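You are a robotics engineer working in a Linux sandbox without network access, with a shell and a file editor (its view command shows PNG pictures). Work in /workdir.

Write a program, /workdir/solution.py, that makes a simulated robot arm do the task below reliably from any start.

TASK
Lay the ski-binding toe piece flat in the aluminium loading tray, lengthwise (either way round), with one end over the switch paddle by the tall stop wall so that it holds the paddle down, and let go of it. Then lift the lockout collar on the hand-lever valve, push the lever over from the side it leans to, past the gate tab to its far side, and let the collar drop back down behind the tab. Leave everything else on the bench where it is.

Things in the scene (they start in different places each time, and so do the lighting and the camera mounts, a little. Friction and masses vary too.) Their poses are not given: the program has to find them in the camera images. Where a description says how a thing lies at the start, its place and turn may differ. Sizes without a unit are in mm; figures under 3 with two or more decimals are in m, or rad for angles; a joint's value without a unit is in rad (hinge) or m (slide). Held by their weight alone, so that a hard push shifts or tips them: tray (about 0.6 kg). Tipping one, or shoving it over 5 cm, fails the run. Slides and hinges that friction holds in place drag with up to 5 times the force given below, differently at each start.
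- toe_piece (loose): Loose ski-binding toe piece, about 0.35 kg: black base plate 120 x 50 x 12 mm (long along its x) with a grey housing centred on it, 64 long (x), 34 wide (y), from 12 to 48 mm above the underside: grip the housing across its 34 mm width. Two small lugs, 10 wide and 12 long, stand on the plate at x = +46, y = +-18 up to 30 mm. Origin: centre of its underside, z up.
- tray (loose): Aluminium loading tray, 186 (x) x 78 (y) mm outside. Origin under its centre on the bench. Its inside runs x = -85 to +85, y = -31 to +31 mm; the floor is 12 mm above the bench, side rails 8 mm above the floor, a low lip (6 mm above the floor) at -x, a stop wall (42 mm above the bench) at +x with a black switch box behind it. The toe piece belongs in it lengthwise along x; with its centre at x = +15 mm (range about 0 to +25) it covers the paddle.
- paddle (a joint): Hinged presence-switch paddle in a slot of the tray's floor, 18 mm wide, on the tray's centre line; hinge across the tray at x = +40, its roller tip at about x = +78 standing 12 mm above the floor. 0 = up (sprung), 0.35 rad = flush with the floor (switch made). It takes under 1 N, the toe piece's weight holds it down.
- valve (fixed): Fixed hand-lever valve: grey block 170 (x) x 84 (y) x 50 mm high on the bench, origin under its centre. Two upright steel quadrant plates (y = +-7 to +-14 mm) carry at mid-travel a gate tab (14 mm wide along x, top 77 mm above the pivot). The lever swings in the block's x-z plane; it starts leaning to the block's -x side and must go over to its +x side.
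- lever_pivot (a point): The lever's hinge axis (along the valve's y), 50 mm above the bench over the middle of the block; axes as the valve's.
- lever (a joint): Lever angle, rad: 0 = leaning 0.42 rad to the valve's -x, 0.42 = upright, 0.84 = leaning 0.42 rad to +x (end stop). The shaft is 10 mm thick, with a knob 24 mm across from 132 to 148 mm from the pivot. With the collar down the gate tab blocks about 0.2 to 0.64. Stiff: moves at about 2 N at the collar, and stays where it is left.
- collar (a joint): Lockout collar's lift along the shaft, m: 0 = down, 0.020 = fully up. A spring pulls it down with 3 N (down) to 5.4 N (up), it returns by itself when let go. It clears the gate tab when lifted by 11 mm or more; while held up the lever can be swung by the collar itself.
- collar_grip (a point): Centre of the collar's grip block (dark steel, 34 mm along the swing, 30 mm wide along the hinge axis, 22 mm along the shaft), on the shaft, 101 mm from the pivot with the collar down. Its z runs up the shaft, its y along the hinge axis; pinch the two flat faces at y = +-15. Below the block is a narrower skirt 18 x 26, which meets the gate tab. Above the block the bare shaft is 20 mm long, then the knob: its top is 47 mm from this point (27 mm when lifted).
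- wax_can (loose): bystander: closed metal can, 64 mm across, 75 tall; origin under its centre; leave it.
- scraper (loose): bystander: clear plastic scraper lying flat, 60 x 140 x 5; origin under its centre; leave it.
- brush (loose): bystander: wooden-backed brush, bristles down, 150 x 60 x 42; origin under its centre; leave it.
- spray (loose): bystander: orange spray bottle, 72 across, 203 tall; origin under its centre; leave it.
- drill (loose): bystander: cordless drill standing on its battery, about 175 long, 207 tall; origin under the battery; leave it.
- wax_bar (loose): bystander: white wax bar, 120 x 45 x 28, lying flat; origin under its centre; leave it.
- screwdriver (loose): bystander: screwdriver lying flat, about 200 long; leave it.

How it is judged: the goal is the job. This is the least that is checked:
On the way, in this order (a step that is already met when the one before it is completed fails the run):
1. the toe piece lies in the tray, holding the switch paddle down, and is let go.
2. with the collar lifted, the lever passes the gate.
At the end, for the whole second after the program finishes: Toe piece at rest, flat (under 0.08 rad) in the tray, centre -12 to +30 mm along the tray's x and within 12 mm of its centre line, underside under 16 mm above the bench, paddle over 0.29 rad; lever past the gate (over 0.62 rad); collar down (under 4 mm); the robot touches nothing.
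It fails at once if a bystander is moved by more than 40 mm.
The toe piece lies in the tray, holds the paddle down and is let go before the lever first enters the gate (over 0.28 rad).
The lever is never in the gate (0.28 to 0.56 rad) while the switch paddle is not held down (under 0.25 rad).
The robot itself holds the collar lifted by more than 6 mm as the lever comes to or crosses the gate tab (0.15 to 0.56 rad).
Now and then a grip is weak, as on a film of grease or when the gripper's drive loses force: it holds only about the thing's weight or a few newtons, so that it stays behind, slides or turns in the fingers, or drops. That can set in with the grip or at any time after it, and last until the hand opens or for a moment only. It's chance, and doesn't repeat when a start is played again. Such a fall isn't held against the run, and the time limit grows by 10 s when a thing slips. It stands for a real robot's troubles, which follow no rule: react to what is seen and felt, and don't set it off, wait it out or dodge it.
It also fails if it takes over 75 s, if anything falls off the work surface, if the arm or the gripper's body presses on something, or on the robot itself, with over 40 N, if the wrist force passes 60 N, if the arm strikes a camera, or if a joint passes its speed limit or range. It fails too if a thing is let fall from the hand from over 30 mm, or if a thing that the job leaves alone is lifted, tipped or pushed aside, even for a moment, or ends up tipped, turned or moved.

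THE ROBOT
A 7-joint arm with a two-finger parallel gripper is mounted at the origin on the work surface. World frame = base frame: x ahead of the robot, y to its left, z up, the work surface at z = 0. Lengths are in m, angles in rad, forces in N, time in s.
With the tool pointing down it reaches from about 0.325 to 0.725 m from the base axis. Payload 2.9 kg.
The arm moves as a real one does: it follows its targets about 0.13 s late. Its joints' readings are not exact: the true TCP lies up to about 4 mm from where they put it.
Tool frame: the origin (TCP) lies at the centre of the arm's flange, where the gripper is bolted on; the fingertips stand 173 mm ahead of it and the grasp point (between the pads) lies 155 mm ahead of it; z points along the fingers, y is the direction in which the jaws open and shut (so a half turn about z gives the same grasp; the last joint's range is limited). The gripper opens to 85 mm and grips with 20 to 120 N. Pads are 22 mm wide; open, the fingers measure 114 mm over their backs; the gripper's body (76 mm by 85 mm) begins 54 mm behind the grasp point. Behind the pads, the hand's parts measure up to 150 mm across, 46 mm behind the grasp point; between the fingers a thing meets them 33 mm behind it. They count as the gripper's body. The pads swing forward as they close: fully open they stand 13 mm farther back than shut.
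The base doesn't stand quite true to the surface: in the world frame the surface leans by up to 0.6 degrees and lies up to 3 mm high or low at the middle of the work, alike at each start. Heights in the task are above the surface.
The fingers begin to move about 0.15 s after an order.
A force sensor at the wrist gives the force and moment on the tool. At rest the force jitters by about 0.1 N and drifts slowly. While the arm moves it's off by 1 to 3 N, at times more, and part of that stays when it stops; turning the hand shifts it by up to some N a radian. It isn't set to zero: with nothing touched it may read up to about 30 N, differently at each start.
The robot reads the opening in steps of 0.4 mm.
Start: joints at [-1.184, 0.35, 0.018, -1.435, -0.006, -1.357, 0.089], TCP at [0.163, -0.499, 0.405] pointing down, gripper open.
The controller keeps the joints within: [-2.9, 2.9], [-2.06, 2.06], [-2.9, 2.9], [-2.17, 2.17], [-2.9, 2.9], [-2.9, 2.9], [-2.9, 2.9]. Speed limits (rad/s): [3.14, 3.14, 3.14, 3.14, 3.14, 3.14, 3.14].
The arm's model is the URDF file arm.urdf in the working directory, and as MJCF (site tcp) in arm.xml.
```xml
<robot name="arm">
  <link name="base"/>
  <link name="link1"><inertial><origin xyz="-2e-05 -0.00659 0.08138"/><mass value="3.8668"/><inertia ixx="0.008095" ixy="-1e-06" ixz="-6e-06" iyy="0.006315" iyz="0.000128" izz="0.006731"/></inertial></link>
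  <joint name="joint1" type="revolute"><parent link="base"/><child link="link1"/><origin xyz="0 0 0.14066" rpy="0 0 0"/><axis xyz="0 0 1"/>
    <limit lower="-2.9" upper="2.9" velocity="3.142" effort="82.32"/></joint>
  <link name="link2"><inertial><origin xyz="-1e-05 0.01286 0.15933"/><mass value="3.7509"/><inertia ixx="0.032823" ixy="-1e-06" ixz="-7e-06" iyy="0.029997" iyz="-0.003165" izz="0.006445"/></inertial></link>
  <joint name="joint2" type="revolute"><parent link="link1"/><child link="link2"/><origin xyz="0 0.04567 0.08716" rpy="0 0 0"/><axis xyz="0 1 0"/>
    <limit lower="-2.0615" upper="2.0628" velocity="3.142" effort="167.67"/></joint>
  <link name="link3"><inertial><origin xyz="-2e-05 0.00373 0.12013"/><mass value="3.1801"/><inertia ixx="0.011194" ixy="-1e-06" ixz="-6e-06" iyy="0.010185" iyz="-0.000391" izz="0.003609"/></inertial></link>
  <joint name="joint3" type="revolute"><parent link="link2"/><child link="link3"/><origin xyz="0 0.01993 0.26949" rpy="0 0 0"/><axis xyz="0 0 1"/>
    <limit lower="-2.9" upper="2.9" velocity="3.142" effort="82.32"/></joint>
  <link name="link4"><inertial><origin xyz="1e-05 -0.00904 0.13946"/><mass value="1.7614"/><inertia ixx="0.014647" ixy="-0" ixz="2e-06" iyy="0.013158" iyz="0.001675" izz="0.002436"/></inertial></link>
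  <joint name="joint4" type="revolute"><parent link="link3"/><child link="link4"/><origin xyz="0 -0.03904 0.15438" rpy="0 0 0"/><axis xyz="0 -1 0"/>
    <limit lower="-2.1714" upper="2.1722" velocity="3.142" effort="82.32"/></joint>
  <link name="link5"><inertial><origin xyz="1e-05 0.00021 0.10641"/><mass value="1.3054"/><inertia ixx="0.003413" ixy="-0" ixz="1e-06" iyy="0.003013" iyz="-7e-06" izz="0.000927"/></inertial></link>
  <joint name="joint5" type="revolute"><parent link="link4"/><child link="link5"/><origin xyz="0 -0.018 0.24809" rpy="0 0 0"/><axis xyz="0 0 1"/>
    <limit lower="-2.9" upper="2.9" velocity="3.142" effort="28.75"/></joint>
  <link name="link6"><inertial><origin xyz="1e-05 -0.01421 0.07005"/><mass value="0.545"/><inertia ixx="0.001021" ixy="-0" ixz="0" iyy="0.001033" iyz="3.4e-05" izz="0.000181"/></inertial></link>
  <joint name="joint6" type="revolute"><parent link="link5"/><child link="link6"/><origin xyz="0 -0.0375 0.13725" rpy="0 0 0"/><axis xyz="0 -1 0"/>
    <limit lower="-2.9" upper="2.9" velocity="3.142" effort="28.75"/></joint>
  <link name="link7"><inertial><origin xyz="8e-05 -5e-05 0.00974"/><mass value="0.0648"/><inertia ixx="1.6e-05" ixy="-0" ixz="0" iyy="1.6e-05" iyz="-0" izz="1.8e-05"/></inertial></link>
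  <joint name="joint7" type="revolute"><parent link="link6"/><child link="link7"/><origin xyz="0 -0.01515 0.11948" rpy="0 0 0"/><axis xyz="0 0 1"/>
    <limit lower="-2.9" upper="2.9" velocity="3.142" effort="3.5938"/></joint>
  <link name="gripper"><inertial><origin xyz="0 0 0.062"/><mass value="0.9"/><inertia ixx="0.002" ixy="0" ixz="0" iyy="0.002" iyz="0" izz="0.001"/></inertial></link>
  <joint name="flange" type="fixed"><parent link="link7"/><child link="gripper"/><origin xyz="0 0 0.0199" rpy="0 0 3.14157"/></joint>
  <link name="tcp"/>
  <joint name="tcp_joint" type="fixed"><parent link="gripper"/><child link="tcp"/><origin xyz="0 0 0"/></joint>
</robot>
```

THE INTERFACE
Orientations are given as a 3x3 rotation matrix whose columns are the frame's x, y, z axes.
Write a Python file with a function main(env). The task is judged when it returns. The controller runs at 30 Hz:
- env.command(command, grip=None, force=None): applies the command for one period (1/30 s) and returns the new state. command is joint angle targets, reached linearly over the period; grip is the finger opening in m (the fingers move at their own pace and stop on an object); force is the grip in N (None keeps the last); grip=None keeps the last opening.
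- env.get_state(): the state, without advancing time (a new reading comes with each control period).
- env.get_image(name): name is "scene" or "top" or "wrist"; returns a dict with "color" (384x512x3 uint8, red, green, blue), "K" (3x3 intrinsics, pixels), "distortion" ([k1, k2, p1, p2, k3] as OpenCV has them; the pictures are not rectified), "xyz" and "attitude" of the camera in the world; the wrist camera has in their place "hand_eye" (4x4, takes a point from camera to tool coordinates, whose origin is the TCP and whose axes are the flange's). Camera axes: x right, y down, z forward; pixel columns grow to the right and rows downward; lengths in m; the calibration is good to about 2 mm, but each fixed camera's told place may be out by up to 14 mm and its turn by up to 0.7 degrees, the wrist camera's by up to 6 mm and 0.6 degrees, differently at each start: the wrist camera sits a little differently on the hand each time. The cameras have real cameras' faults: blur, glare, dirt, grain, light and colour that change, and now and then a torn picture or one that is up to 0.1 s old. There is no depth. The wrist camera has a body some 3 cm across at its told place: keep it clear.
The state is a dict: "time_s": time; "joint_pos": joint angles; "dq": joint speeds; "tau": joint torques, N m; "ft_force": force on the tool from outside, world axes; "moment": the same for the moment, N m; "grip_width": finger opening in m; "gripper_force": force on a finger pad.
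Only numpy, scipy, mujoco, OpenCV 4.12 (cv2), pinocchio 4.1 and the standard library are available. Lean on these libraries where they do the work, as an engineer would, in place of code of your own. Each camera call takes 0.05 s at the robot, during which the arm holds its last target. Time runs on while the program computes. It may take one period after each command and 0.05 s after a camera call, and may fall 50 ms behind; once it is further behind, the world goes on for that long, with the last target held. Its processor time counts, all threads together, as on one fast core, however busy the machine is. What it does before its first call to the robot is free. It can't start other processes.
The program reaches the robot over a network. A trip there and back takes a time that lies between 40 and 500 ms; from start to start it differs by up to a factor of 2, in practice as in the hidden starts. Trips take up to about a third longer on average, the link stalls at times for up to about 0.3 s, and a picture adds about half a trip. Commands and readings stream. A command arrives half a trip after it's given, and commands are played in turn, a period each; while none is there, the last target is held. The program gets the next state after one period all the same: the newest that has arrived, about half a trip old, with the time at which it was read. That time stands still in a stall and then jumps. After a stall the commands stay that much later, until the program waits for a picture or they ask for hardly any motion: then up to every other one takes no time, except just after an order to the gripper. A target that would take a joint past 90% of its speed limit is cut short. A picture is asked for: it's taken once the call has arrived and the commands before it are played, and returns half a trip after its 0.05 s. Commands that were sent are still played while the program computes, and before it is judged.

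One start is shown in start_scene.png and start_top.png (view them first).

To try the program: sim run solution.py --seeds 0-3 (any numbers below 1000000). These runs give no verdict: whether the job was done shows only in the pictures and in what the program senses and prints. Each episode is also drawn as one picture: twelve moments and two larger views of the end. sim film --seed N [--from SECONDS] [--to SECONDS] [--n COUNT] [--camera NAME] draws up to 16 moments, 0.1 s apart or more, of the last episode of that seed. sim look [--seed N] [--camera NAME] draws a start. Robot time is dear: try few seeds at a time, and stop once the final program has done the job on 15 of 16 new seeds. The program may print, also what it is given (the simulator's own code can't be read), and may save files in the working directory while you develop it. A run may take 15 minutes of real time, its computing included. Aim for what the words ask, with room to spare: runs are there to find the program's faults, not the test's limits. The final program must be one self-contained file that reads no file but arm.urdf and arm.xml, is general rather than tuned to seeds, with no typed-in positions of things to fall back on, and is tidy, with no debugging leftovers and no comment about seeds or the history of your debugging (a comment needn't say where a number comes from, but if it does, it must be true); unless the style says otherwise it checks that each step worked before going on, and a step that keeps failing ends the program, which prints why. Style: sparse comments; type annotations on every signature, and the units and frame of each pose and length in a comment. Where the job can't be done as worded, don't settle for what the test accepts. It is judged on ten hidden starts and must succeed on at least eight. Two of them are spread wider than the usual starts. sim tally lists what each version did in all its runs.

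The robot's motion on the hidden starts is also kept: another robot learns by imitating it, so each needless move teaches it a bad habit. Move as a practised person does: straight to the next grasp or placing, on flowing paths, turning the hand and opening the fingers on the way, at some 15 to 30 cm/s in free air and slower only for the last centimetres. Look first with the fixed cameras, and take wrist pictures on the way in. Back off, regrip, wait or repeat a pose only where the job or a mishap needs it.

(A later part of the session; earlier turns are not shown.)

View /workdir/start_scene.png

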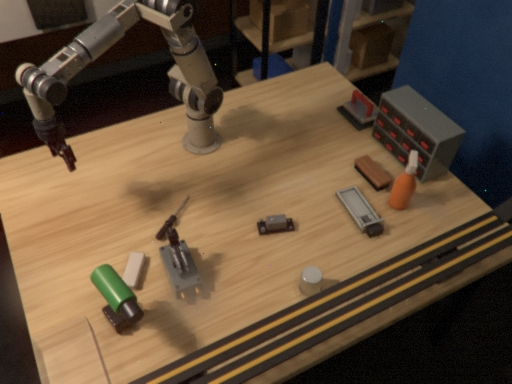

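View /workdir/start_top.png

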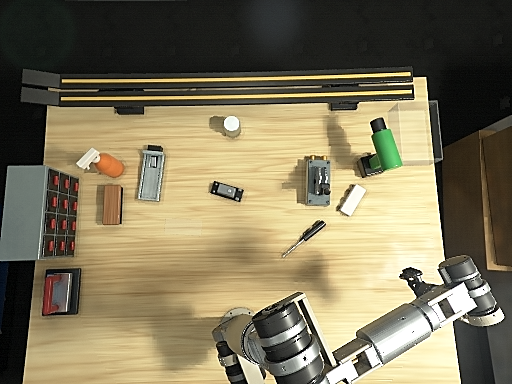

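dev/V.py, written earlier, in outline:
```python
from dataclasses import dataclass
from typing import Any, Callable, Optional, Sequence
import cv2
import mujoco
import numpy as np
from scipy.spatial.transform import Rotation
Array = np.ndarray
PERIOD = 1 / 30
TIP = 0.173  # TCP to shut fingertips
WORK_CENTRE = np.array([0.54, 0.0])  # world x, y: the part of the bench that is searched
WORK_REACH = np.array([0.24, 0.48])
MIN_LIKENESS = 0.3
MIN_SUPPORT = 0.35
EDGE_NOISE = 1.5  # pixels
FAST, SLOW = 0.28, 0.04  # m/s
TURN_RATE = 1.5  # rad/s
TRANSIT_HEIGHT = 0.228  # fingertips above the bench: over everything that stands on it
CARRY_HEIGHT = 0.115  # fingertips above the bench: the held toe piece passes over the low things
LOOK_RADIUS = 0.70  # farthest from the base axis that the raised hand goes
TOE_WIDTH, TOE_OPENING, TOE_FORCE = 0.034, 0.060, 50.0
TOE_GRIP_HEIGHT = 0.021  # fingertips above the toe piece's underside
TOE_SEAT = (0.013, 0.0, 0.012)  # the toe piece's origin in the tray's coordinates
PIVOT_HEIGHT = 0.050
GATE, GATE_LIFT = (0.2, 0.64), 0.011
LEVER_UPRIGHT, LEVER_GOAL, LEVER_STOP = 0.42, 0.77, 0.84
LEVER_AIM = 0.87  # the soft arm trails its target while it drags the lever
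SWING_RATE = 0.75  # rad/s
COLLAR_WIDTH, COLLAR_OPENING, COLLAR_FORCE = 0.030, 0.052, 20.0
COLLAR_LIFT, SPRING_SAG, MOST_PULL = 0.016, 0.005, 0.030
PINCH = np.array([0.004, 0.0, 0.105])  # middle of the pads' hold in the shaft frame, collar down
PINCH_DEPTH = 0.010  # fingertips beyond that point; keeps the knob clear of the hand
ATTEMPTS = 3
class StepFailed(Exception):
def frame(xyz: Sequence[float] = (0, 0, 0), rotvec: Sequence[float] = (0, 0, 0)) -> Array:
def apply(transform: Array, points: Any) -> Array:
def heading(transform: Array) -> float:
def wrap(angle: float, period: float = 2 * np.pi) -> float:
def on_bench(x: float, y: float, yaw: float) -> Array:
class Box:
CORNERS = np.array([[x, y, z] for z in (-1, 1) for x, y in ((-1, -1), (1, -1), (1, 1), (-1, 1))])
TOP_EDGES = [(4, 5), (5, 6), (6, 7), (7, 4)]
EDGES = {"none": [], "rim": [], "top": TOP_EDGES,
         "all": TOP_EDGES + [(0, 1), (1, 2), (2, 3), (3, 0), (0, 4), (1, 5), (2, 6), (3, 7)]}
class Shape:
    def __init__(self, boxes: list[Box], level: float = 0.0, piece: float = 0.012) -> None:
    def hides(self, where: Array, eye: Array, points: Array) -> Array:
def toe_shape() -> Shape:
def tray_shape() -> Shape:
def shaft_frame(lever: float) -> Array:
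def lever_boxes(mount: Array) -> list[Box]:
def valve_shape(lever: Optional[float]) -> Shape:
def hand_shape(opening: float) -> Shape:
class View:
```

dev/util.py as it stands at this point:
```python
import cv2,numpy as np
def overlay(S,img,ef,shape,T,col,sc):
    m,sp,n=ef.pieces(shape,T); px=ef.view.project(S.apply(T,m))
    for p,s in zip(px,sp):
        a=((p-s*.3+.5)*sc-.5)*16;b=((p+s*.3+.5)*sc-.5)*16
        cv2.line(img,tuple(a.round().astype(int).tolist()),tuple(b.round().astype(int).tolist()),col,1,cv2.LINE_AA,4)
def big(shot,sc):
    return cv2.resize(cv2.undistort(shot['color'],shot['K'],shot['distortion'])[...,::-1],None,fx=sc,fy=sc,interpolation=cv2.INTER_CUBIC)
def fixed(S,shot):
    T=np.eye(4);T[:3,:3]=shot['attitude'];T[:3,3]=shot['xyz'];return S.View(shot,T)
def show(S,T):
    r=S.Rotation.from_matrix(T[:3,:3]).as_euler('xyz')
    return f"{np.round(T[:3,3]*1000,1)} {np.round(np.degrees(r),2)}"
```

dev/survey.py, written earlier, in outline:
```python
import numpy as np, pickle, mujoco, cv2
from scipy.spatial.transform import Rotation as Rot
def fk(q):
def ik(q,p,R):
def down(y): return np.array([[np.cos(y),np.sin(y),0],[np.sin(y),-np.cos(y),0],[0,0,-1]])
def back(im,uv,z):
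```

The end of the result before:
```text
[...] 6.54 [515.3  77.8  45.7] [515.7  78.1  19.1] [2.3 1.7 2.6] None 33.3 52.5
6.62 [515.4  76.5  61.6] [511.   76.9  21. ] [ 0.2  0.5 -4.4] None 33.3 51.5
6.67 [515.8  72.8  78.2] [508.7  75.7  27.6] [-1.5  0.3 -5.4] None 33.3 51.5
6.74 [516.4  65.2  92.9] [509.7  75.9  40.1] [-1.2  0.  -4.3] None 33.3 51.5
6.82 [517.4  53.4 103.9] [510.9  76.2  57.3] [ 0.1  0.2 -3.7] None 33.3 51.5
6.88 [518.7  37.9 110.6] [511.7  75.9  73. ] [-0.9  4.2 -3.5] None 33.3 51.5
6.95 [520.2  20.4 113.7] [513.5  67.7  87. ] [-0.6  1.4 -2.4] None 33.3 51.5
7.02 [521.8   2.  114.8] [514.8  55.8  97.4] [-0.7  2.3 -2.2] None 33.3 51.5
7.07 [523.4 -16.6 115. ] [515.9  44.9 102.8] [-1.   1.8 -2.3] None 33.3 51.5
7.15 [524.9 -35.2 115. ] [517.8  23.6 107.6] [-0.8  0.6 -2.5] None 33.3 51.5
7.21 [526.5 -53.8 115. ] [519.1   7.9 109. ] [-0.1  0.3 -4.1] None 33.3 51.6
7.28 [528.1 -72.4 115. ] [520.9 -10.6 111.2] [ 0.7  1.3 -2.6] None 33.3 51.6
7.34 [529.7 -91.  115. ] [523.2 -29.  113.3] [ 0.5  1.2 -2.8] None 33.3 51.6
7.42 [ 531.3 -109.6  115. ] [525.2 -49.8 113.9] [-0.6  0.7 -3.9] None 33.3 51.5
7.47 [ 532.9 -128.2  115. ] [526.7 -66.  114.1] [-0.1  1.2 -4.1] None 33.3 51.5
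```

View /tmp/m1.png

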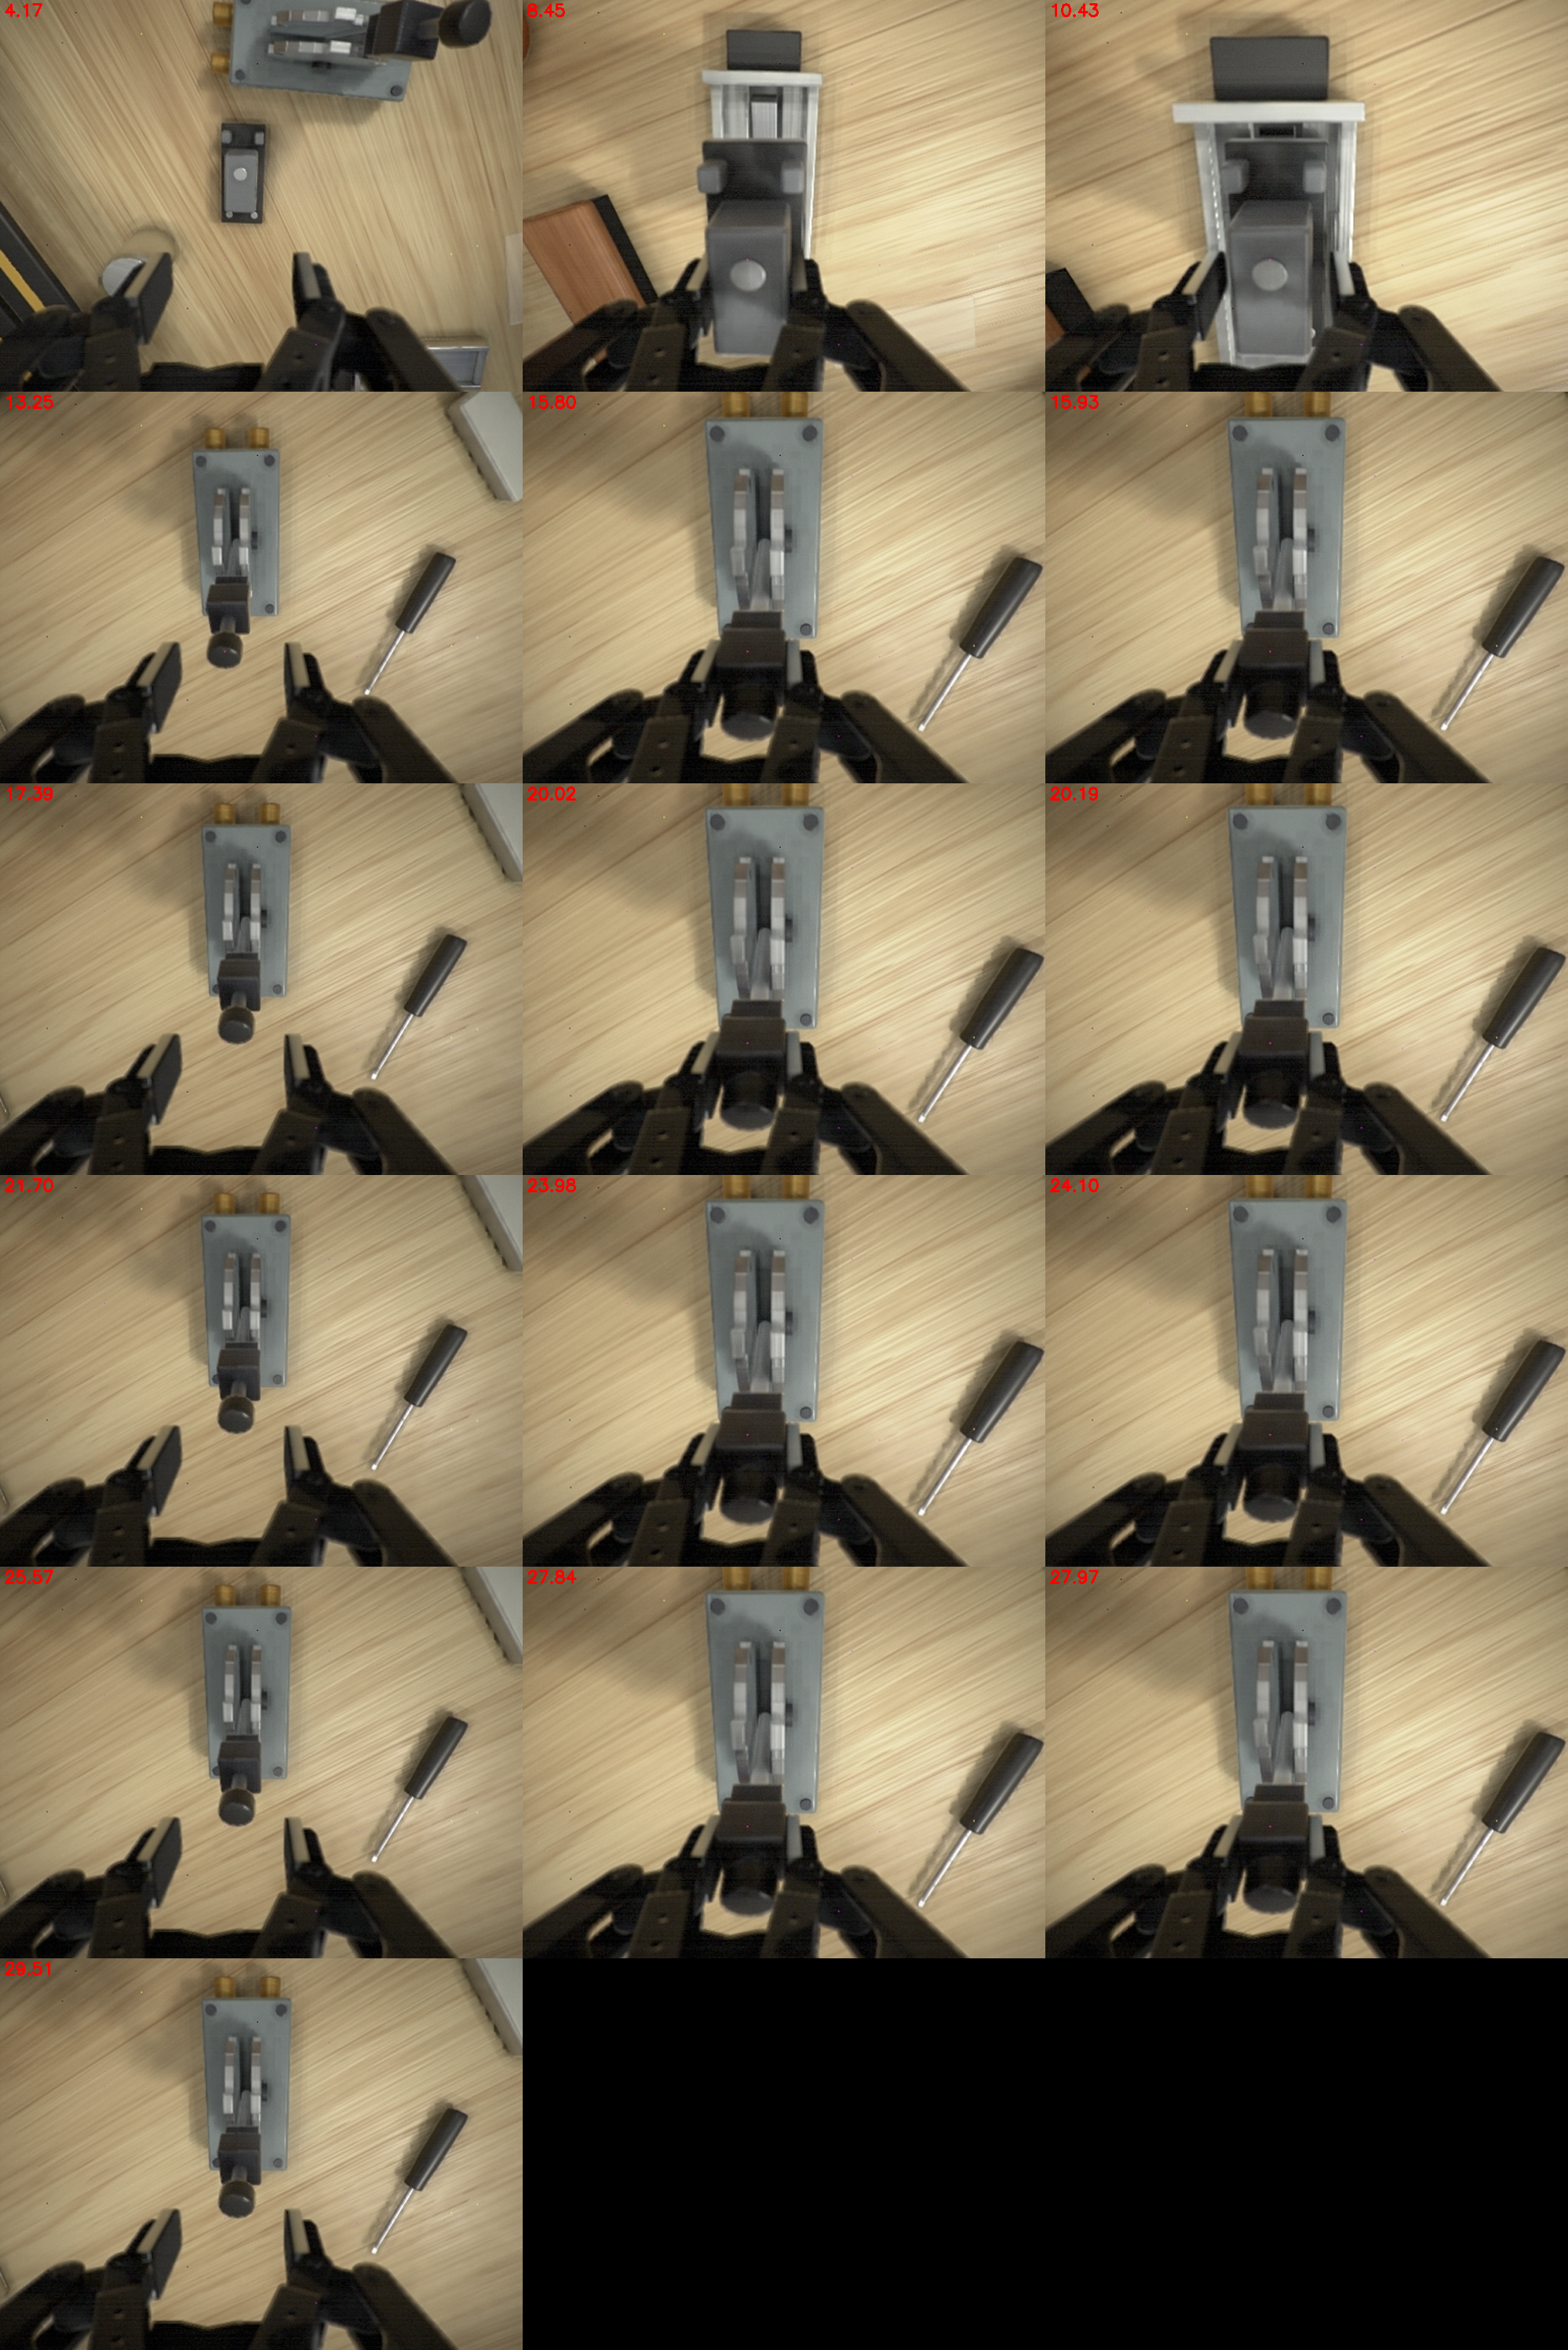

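```bash
cd /workdir; cat > dev/an5.py <<'E'
import pickle,numpy as np,sys,glob,os,cv2
sys.path.insert(0,'dev')
import V as S
from util import *
S.log=lambda *a:None
np.set_printoptions(suppress=True,linewidth=200,precision=2)
class Env:
    def at(s,i): s.i=i
    def get_image(s,n): return s.shots[s.i][1]
    def get_state(s): return s.shots[s.i][2]
ims=[]
for f in sorted(glob.glob('dev/runs/*.pkl'),key=os.path.getmtime):
    steps,shots,logs=pickle.load(open(f,'rb'));e=Env();e.shots=shots;e.at(0);J=S.Job(e);A=J.arm
    last={l[0]:l for l in logs};J.pad_offsets=[l[1][:3,3] for l in logs if l[0]=='pads']
    if 'valve' not in last: continue
    V=last['valve'][1];J.frames=dict(valve=V);k=last['valve'][3];i0=shots[k][3]
    tip=lambda st:S.apply(np.linalg.inv(V)@A.forward(st['joint_pos']),(0,0,.173))*1000
    ic=next(i for i in range(i0,len(steps)) if steps[i][1]==0);ie=next(i for i in range(ic,len(steps)) if steps[i][1]!=0)
    free=np.mean([s[2]['ft_force'] for s in steps[ic:ic+3]],0)
    out=[]
    for i in range(ie,min(ie+60,len(steps))):
        A.state=steps[i][2];a,l=J.pinch_state()
        if l>.012: out=(steps[i][2]['ft_force']-free)@(V@S.shaft_frame(a))[:3,2];break
    print(f,'pull %.2f'%out,'side after close %.1f'%tip(steps[ie][2])[1],'before %.1f'%tip(steps[ic+4][2])[1],'| move around shot',tip(shots[k][2])-tip(steps[i0-1][2]),tip(steps[i0+2][2])-tip(shots[k][2]),end=' ')
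    for j in range(k+1,min(k+4,len(shots))):
        e.at(j);fd=J.wrist_look();W,s=J.locate(fd,J.block,V,.01);print((np.linalg.inv(V)@W)[:3,3]*1000,end='')
        if j==k+1:
            a,l=J.pinch_state();img=big(shots[j][1],3);sh=S.Shape([S.Box((-9,9),(-13,13),(70,90),.2),S.Box((-17,17),(-15,15),(90,112),.2)],piece=.006)
            fd.view.blockers=[];overlay(S,img,fd,sh,V@S.shaft_frame(a)@S.frame((0,0,l)),(0,0,255),3);ims.append(cv2.convertScaleAbs(img[520:1000,500:900],alpha=1.6))
    print()
while len(ims)%5: ims.append(ims[0]*0)
cv2.imwrite('/tmp/m0.png',np.vstack([np.hstack(ims[i:i+5]) for i in range(0,len(ims),5)]))
E
python dev/an5.py
```

View /tmp/m0.png

```text
dev/runs/9.226.pkl pull -5.76 side after close -1.2 before 0.2 | move around shot [ 0.63  0.22 -0.54] [-0.62 -1.47 -0.35] [ 0.1  -0.82  0.57][ 0.09 -0.7   0.17][-0.5  -0.53  2.75]
dev/runs/8.398.pkl pull -5.41 side after close -1.0 before 0.3 | move around shot [ 1.27 -0.01  0.2 ] [ 0.41  1.24 -0.15] [-0.5  -0.42  0.31][-0.19 -0.08  1.4 ]
dev/runs/0.704.pkl pull -4.73 side after close 0.3 before 0.1 | move around shot [ 0.29 -0.71 -0.25] [ 0.04 -0.14 -0.35] [-0.25  0.16  0.14][-0.21  0.41  0.67]
dev/runs/2.794.pkl pull -5.23 side after close 0.0 before 0.1 | move around shot [ 1.71 -0.2  -0.71] [ 1.27 -1.02 -0.29] [-0.7   0.22 -0.14][-0.01  0.82  1.48]
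dev/runs/20.903.pkl pull -5.18 side after close -0.7 before 0.9 | move around shot [ 0.05 -0.51 -1.57] [-0.05 -0.25 -0.65] [ 0.22 -0.33 -0.84][ 0.76 -0.27  0.61]
dev/runs/9.485.pkl pull -5.24 side after close -0.6 before -0.5 | move around shot [ 0.17  0.96 -1.28] [ 0.03 -1.68 -0.53] [ 0.11 -0.46 -0.51][0.81 0.52 2.08]
dev/runs/4.328.pkl pull -4.64 side after close 0.1 before -2.8 | move around shot [ 0.92  0.67 -0.66] [ 0.86 -0.56 -0.34] [-0.79  0.26  0.61][-0.32  1.53  0.89]
dev/runs/5.136.pkl pull -4.75 side after close 0.5 before -0.1 | move around shot [ 0.72 -1.56 -1.72] [ 0.19 -1.27 -0.6 ] [0.48 0.92 0.47][1.   0.6  2.65]
dev/runs/14.104.pkl pull -5.52 side after close -3.7 before 0.5 | move around shot [ 0.58  4.77 -0.42] [-0.2   2.36 -0.07] [-0.41 -4.51  0.15][-0.09 -4.49 -0.52][-0.3  -5.05  0.13]
```

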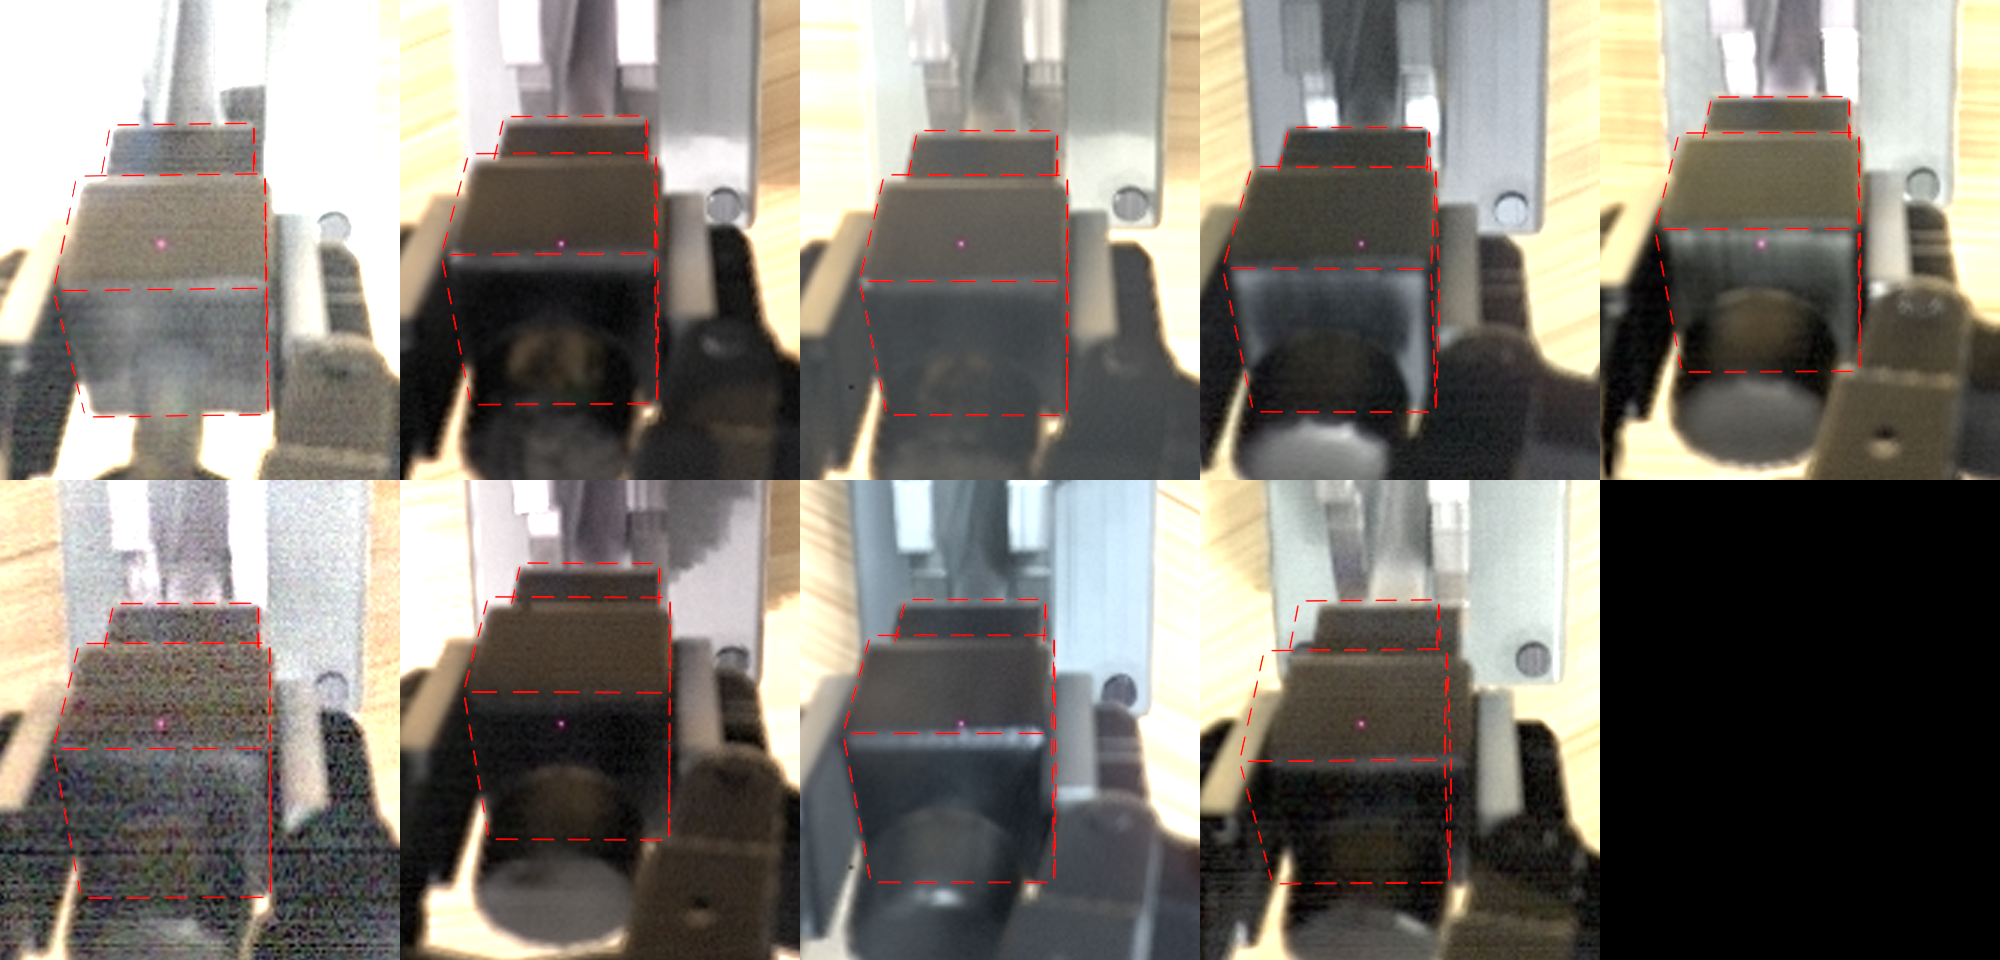

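```bash
cd /workdir; cat > dev/an6.py <<'E'
import pickle,numpy as np,sys,glob,os
sys.path.insert(0,'dev')
from survey import fk
np.set_printoptions(suppress=True,linewidth=220,precision=1)
tip=lambda q:(lambda p,R:(p+R[:,2]*.173)*1000)(*fk(q))
for f in sorted(glob.glob('dev/runs/*.pkl'),key=os.path.getmtime)[-int(sys.argv[1]):]:
    steps,shots,logs=pickle.load(open(f,'rb'))
    for l in logs:
        if l[0] in('toe','tray','valve'):
            k=l[3];i=shots[k][3];goal=tip(steps[i-1][0]);ref=tip(shots[k][2]['joint_pos'])
            d=lambda s:np.linalg.norm(tip(s['joint_pos'])-ref)
            n=sum(np.allclose(steps[j][0],steps[i-1][0]) for j in range(i-30,i))
            print(f[9:15],l[0].ljust(5),'wait',n,'before',np.array([d(steps[j][2]) for j in range(i-8,i)]),'dt %.2f'%(shots[k][2]['time_s']-steps[i-1][2]['time_s']),'after',np.array([d(steps[j][2]) for j in range(i,i+5)]),'err',ref-goal)
    dn=[l for l in logs if l[0]=='down']
    if dn:
        i=shots[dn[-1][3]][3];R=dn[-1][1][:3,:3];e=next(j for j in range(i,len(steps)) if steps[j][1] is not None)
        lo=min(range(i,e),key=lambda j:tip(steps[j][0])[2]);g=tip(steps[lo][0]);g[2]+=5
        print('      side error in tray',np.array([((tip(steps[j][2]['joint_pos'])-g)@R)[1] for j in range(i,e,2) if tip(steps[j][2]['joint_pos'])[2]<g[2]+12]))
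E
python dev/an6.py 9
```

```text
9.226. toe   wait 6 before [24.6 14.6  9.   5.3  3.9  3.1  2.5  1.5] dt 0.14 after [0.4 0.7 1.2 1.5 1.9] err [-0.3  2.6  1. ]
9.226. tray  wait 5 before [26.4 17.6 11.2  8.   5.1  2.4  1.   0.6] dt 0.16 after [0.1 0.2 0.3 0.3 0.3] err [-0.2  0.2 -0.5]
9.226. valve wait 7 before [12.5  6.9  4.8  4.3  3.5  2.7  1.4  0.9] dt 0.15 after [0.8 1.3 1.6 2.  2.5] err [2.  3.2 0.5]
      side error in tray [-1.4 -0.9 -0.7 -0.6 -0.5 -0.4 -0.4]
8.398. toe   wait 6 before [20.4 13.8 10.7  6.9  4.8  3.7  2.4  1.8] dt 0.13 after [0.4 0.7 1.1 1.5 1.9] err [-0.5  1.   0.8]
8.398. tray  wait 6 before [11.4  8.5  6.7  3.7  2.   1.   2.5  2.5] dt 0.14 after [0.4 1.1 1.5 1.8 2. ] err [ 0.7 -1.4 -0.3]
8.398. valve wait 7 before [24.3 17.6 13.5  7.5  5.3  3.2  1.8  1.3] dt 0.16 after [0.6 1.  1.3 1.6 1.6] err [-1.2 -1.6  0.2]
      side error in tray [0.5 1.2 1.6 1.5 1.4 1.1 0.8 0.5 0.3]
0.704. toe   wait 6 before [18.1 13.1  9.4  6.5  4.9  3.5  2.7  1.8] dt 0.14 after [0.3 0.6 1.1 1.5 1.8] err [-0.4  1.2  0.7]
0.704. tray  wait 7 before [28.5 19.9 11.8  7.2  3.6  2.7  1.5  1.5] dt 0.13 after [0.5 0.9 1.4 1.8 2.1] err [-0.2 -1.1 -0.1]
0.704. valve wait 6 before [18.7 14.3  9.8  7.6  4.5  3.1  1.6  0.8] dt 0.13 after [0.2 0.3 0.4 0.5 0.5] err [0.  0.4 0.6]
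      side error in tray [ 0.6  2.1  2.6  1.8  1.   0.3 -0.2 -0.6 -0.8 -1. ]
2.794. toe   wait 7 before [21.3 15.7 11.5  8.3  5.9  4.4  3.6  2.6] dt 0.24 after [0.3 0.6 0.9 1.2 1.5] err [-0.3  0.2  0.4]
2.794. tray  wait 22 before [7.1 6.2 5.  3.8 2.5 0.9 0.5 1.6] dt 0.20 after [0.  0.1 0.2 0.3 0.6] err [-1.1 -2.7 -0. ]
2.794. valve wait 6 before [28.7 20.3 16.2  8.8  4.2  2.6  1.7  1.9] dt 0.22 after [0.8 1.3 1.7 2.1 2.5] err [-0.7  1.3  0.4]
      side error in tray [ 1.7 -0.1 -1.3 -3.  -2.5 -1.9 -1.8 -1.8 -2. ]
20.903 toe   wait 6 before [24.9 19.1 12.7  8.4  6.3  3.9  3.2  2.1] dt 0.17 after [0.4 0.7 0.9 0.9 0.9] err [-0.4  1.5  0.4]
20.903 tray  wait 8 before [16.8 11.6  9.2  6.8  3.9  3.1  4.6  5.8] dt 0.18 after [0.9 2.  1.5 0.7 0.4] err [ 0.2 -1.8  0. ]
20.903 valve wait 9 before [21.2 14.1  9.7  7.2  4.3  3.2  2.3  1.7] dt 0.18 after [0.5 0.6 0.7 0.8 0.9] err [0.3 1.1 1. ]
      side error in tray [1.7 2.1 2.  1.7 1.3 1.  1. ]
9.485. toe   wait 8 before [30.  24.  16.2  9.5  7.2  4.2  2.6  1.9] dt 0.18 after [0.2 0.4 0.6 0.8 1. ] err [-0.4  1.2  0.5]
9.485. tray  wait 6 before [30.  18.7 12.2  8.3  6.1  3.9  2.9  2.1] dt 0.17 after [0.2 0.6 1.  1.2 1.9] err [-2.2  2.  -0.3]
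9.485. valve wait 11 before [13.1  8.3  6.5  5.5  5.2  3.8  2.4  1.6] dt 0.18 after [0.9 1.1 1.8 2.1 2.5] err [1.6 4.7 0.6]
      side error in tray [0.2 0.5 0.6 0.5 0.4 0.5]
4.328. toe   wait 8 before [26.2 20.  14.7  9.6  7.3  4.5  3.3  2. ] dt 0.15 after [0.2 0.3 0.5 0.6 0.7] err [-0.9  1.1  0.7]
4.328. tray  wait 12 before [5.5 6.  5.1 3.5 1.6 1.1 1.4 2.3] dt 0.15 after [0.7 1.2 2.8 3.5 4.5] err [ 1.4  2.2 -0.1]
4.328. valve wait 6 before [24.5 16.7 11.6  6.8  4.   2.7  1.8  1.3] dt 0.17 after [0.7 0.9 1.1 1.3 1.5] err [-1.4  1.4  0.7]
      side error in tray [ 0.2  0.2  0.1  0.1  0.1  0.1 -0. ]
5.136. toe   wait 10 before [18.1 13.1 10.3  6.6  4.6  3.6  2.8  1.7] dt 0.15 after [0.2 0.6 0.9 1.1 1.3] err [-0.5  0.7  0.6]
5.136. tray  wait 22 before [6.5 5.1 4.  2.9 1.7 0.5 0.8 1.5] dt 0.16 after [0.  0.  0.1 0.2 0.3] err [-1.5 -2.7 -0. ]
5.136. valve wait 12 before [23.  15.4 10.3  6.9  4.5  3.5  2.6  2.4] dt 0.17 after [0.6 0.9 1.4 1.8 2.1] err [-0.2  0.2  1.2]
      side error in tray [ 4.3  4.1  3.4  2.7  1.8  0.9  0.1 -0.1]
14.104 toe   wait 9 before [5.9 5.9 5.9 5.9 5.9 5.9 5.9 2.8] dt 0.22 after [0.4 1.  1.3 1.7 2. ] err [-0.3 -0.8  0.1]
14.104 tray  wait 4 before [24.8 18.4 11.   7.   4.7  2.9  2.1  1.9] dt 0.15 after [0.3 0.6 1.  1.2 1.5] err [-1.  -0.5 -0. ]
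14.104 valve wait 5 before [22.2 13.3  6.4  4.2  3.4  3.7  4.4  4.8] dt 0.18 after [1.5 1.5 2.4 2.3 1.7] err [0.6 2.2 0.1]
      side error in tray [0.2 0.7 0.9 0.9 0.7 0.6 0.4 0.4]
```

```bash
cd /workdir; cat > dev/an7.py <<'E'
import pickle,numpy as np,sys
sys.path.insert(0,'dev')
from survey import fk
np.set_printoptions(suppress=True,linewidth=220,precision=1)
tip=lambda q:(lambda p,R:(p+R[:,2]*.173)*1000)(*fk(q))
steps,shots,logs=pickle.load(open(f'dev/runs/{sys.argv[1]}.pkl','rb'))
for i in range(6,len(steps),2):
    s=steps[i][2]
    if float(sys.argv[2])<s['time_s']<float(sys.argv[3]): print('%.2f'%s['time_s'],tip(steps[i][0]),tip(s['joint_pos']),'cmd',1000*(steps[i][0]-steps[i-1][0]),'err',1000*(s['joint_pos']-steps[i-5][0]))
E
python dev/an7.py 5.136 7.9 10.8
```

```text
7.95 [ 543.9 -258.3  115. ] [ 539.4 -197.3  114. ] cmd [-13.8  10.3   0.   17.4  -0.2  -7.   11.9] err [ 25.3 -10.2  -0.2 -19.9  -2.3   7.8  -6.6]
8.01 [ 545.4 -276.1  115. ] [ 541.  -213.4  114. ] cmd [-12.6  10.3   0.   17.4  -0.2  -7.2  11.5] err [ 28.6 -13.1  -0.2 -24.8  -2.    9.8  -9.7]
8.07 [ 546.7 -291.3  115. ] [ 542.9 -231.9  114. ] cmd [-10.1   8.9   0.   15.2  -0.1  -6.3   9.7] err [ 28.1 -13.8  -0.2 -26.2  -1.6  10.4 -10.2]
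8.14 [ 547.6 -302.3  115. ] [ 544.6 -250.2  113.9] cmd [-6.7  6.3  0.  10.9 -0.1 -4.6  6.8] err [ 27.3 -14.4  -0.2 -27.6  -1.3  11.2 -10.7]
8.22 [ 548.2 -308.4  115. ] [ 545.9 -270.6  113.8] cmd [-3.4  3.3  0.   5.7 -0.  -2.4  3.5] err [ 20.8 -12.2  -0.2 -24.2  -1.   10.3  -8.2]
8.27 [ 548.4 -310.7  115. ] [ 545.7 -283.9  113.7] cmd [-1.1  1.1  0.   1.9 -0.  -0.8  1.1] err [ 19.3 -15.4  -0.1 -30.1  -0.7  13.  -11.7]
8.35 [ 548.4 -311.2  115. ] [ 543.4 -302.3  113.9] cmd [-0.1  0.1  0.   0.2 -0.  -0.1  0.1] err [  9.1  -9.5  -7.2 -20.8  -1.    8.9  -5.6]
8.42 [ 548.4 -311.2  115. ] [ 543.8 -309.1  114.3] cmd [0. 0. 0. 0. 0. 0. 0.] err [  5.4  -6.7  -7.9 -15.2  -0.8   6.3  -3.4]
8.47 [ 548.4 -311.2  115. ] [ 545.5 -309.9  114.3] cmd [0. 0. 0. 0. 0. 0. 0.] err [  3.4  -4.8  -3.8 -11.   -0.8   4.4  -1.8]
8.54 [ 548.4 -311.2  115. ] [ 548.5 -307.7  114.4] cmd [0. 0. 0. 0. 0. 0. 0.] err [ 5.1 -2.3 -0.1 -5.9 -0.3  2.4 -0.2]
8.62 [ 548.4 -311.2  115. ] [ 550.2 -306.3  114.7] cmd [0. 0. 0. 0. 0. 0. 0.] err [ 8.3 -1.5  0.2 -3.3 -0.5  1.2  0.4]
8.68 [ 548.4 -311.2  115. ] [ 551.1 -305.3  114.8] cmd [0. 0. 0. 0. 0. 0. 0.] err [ 9.9 -1.1  0.5 -2.2 -0.2  0.8  0.5]
8.74 [ 548.4 -311.2  115. ] [ 550.7 -306.3  114.9] cmd [0. 0. 0. 0. 0. 0. 0.] err [ 8.3 -0.7  0.6 -1.5 -0.4  0.6  0.5]
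8.81 [ 548.4 -311.2  115. ] [ 549.8 -308.2  114.9] cmd [0. 0. 0. 0. 0. 0. 0.] err [ 5.  -0.5  0.5 -1.1 -0.5  0.3  0.5]
8.88 [ 548.4 -311.2  115. ] [ 548.7 -310.3  114.9] cmd [0. 0. 0. 0. 0. 0. 0.] err [ 1.1 -0.3  0.5 -0.7 -0.4  0.2  0.5]
8.95 [ 548.4 -311.2  115. ] [ 547.6 -312.4  114.9] cmd [0. 0. 0. 0. 0. 0. 0.] err [-2.6 -0.2  0.5 -0.5 -0.5  0.2  0.5]
9.02 [ 548.4 -311.2  115. ] [ 546.4 -314.5  114.9] cmd [0. 0. 0. 0. 0. 0. 0.] err [-6.3 -0.1  0.4 -0.4 -0.4  0.1  0.5]
9.22 [ 548.4 -311.2  115. ] [ 546.9 -313.9  115. ] cmd [ 0.   0.1  0.   0.  -0.   0.   0.1] err [-5.2 -0.   0.5 -0.1 -0.5  0.1  0.5]
9.30 [ 548.7 -311.   114.4] [ 546.8 -314.   115. ] cmd [ 0.3  0.6  0.  -0.1 -0.   0.7  0.9] err [-5.4 -0.   0.5 -0.1 -0.4  0.1  0.5]
9.35 [ 549.6 -310.6  112.3] [ 546.8 -314.2  115. ] cmd [ 0.8  1.9  0.  -0.3 -0.   2.3  3. ] err [-5.7 -0.   0.5 -0.1 -0.4  0.1  0.5]
9.43 [ 551.5 -309.5  107.7] [ 546.6 -314.6  114.9] cmd [ 1.6  3.8  0.  -0.7 -0.1  4.5  5.6] err [-6.4 -0.1  0.5  0.1 -0.5 -0.2  0. ]
9.48 [ 554.1 -308.1  100.5] [ 546.3 -314.7  114.1] cmd [ 2.   5.4  0.  -1.2 -0.1  6.6  7.2] err [-7.6 -0.7  0.5  0.3 -0.4 -2.2 -1. ]
9.57 [ 556.7 -306.7   91.8] [ 546.6 -313.7  111.1] cmd [ 1.8  5.9  0.  -2.  -0.2  7.9  6.6] err [-7.9 -0.5  0.3  1.1 -0.4 -6.9 -0.5]
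9.63 [ 558.6 -305.7   82.8] [ 550.3 -312.2  106.3] cmd [ 1.2  5.4  0.  -2.9 -0.2  8.3  4.3] err [-6.8 -1.5  0.5  2.8 -0.1 -6.2 -2.2]
9.70 [ 559.5 -305.2   74.3] [ 554.7 -310.5   99.9] cmd [ 0.5  4.6  0.  -3.5 -0.1  8.1  1.8] err [-5.5 -2.6  0.5  5.5  0.2 -6.5 -4.2]
9.77 [ 559.7 -305.1   66.5] [ 559.  -308.9   91.9] cmd [ 0.1  4.   0.  -3.6 -0.1  7.6  0.4] err [-3.9 -3.5  0.5  6.8  0.5 -3.8 -5.1]
9.83 [ 559.7 -305.1   59.7] [ 560.6 -306.6   82.6] cmd [-0.   3.5  0.  -3.1 -0.1  6.5  0.1] err [-1.7 -3.2  0.6  6.   0.8 -4.2 -4.4]
9.89 [ 559.7 -305.1   54.2] [ 561.3 -304.8   74.7] cmd [-0.   2.8  0.  -2.3 -0.1  5.   0.1] err [ 0.6 -3.7  0.6  6.1  1.1 -6.8 -3.1]
9.96 [ 559.7 -305.1   50.2] [ 561.8 -303.1   66.8] cmd [-0.   2.   0.  -1.6 -0.1  3.6  0. ] err [ 3.1 -3.2  0.6  5.4  1.4 -6.7 -1.4]
10.03 [ 559.7 -305.1   47.3] [ 562.1 -301.9   60. ] cmd [-0.   1.5  0.  -1.2 -0.1  2.7  0. ] err [ 4.9 -2.8  0.6  4.5  1.6 -6.4 -0.6]
10.10 [ 559.7 -305.1   44.9] [ 562.2 -301.2   54.3] cmd [-0.   1.3  0.  -1.  -0.   2.3  0. ] err [ 5.8 -2.   0.6  3.2  1.7 -4.7 -0.2]
10.17 [ 559.7 -305.1   42.5] [ 562.2 -301.2   50.5] cmd [-0.   1.3  0.  -1.  -0.   2.3  0. ] err [ 5.8 -1.8  0.6  2.5  1.8 -3.7 -0.1]
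10.22 [ 559.7 -305.1   40.2] [ 562.1 -301.4   47.9] cmd [-0.   1.3  0.  -0.9 -0.   2.3  0. ] err [ 5.4 -1.9  0.6  2.3  1.9 -3.3 -0.1]
10.29 [ 559.7 -305.1   38. ] [ 561.9 -302.    45.4] cmd [-0.   1.3  0.  -0.9 -0.   2.1  0. ] err [ 4.4 -1.8  0.6  2.   2.  -2.7 -0.4]
10.36 [ 559.7 -305.1   36.1] [ 561.4 -302.7   43. ] cmd [-0.   1.   0.  -0.7 -0.   1.7  0. ] err [ 3.2 -1.8  0.6  1.7  1.7 -2.6 -0.8]
10.42 [ 559.7 -305.1   34.7] [ 561.  -303.5   40.9] cmd [-0.   0.7  0.  -0.5 -0.   1.2  0. ] err [ 2.2 -2.1  0.6  1.8  0.9 -2.9 -6.9]
10.50 [ 559.7 -305.1   33.9] [ 560.4 -304.3   38.2] cmd [-0.   0.4  0.  -0.2 -0.   0.6  0. ] err [ 0.7 -1.4  0.6  1.2  0.7 -1.9 -8.6]
10.57 [ 559.7 -305.1   33.6] [ 559.9 -305.    36.3] cmd [-0.   0.1  0.  -0.1 -0.   0.2  0. ] err [-0.5 -1.2  0.6  1.   0.6 -1.8 -6.7]
10.63 [ 559.9 -305.    35.4] [ 560.  -305.3   36.3] cmd [ 0.1 -0.9  0.   0.9  0.  -1.8  0.1] err [-0.6 -2.2  0.5  2.   0.2 -3.5 -5.4]
10.69 [ 559.9 -305.    36.3] [ 560.  -305.2   36.3] cmd [0. 0. 0. 0. 0. 0. 0.] err [-0.1 -2.7  0.4  2.5 -0.7 -4.7 -4.5]
10.77 [ 559.9 -305.    36.3] [ 560.  -305.2   36.3] cmd [0. 0. 0. 0. 0. 0. 0.] err [-0.  -1.8  0.2  1.7 -0.6 -3.  -4.6]
```

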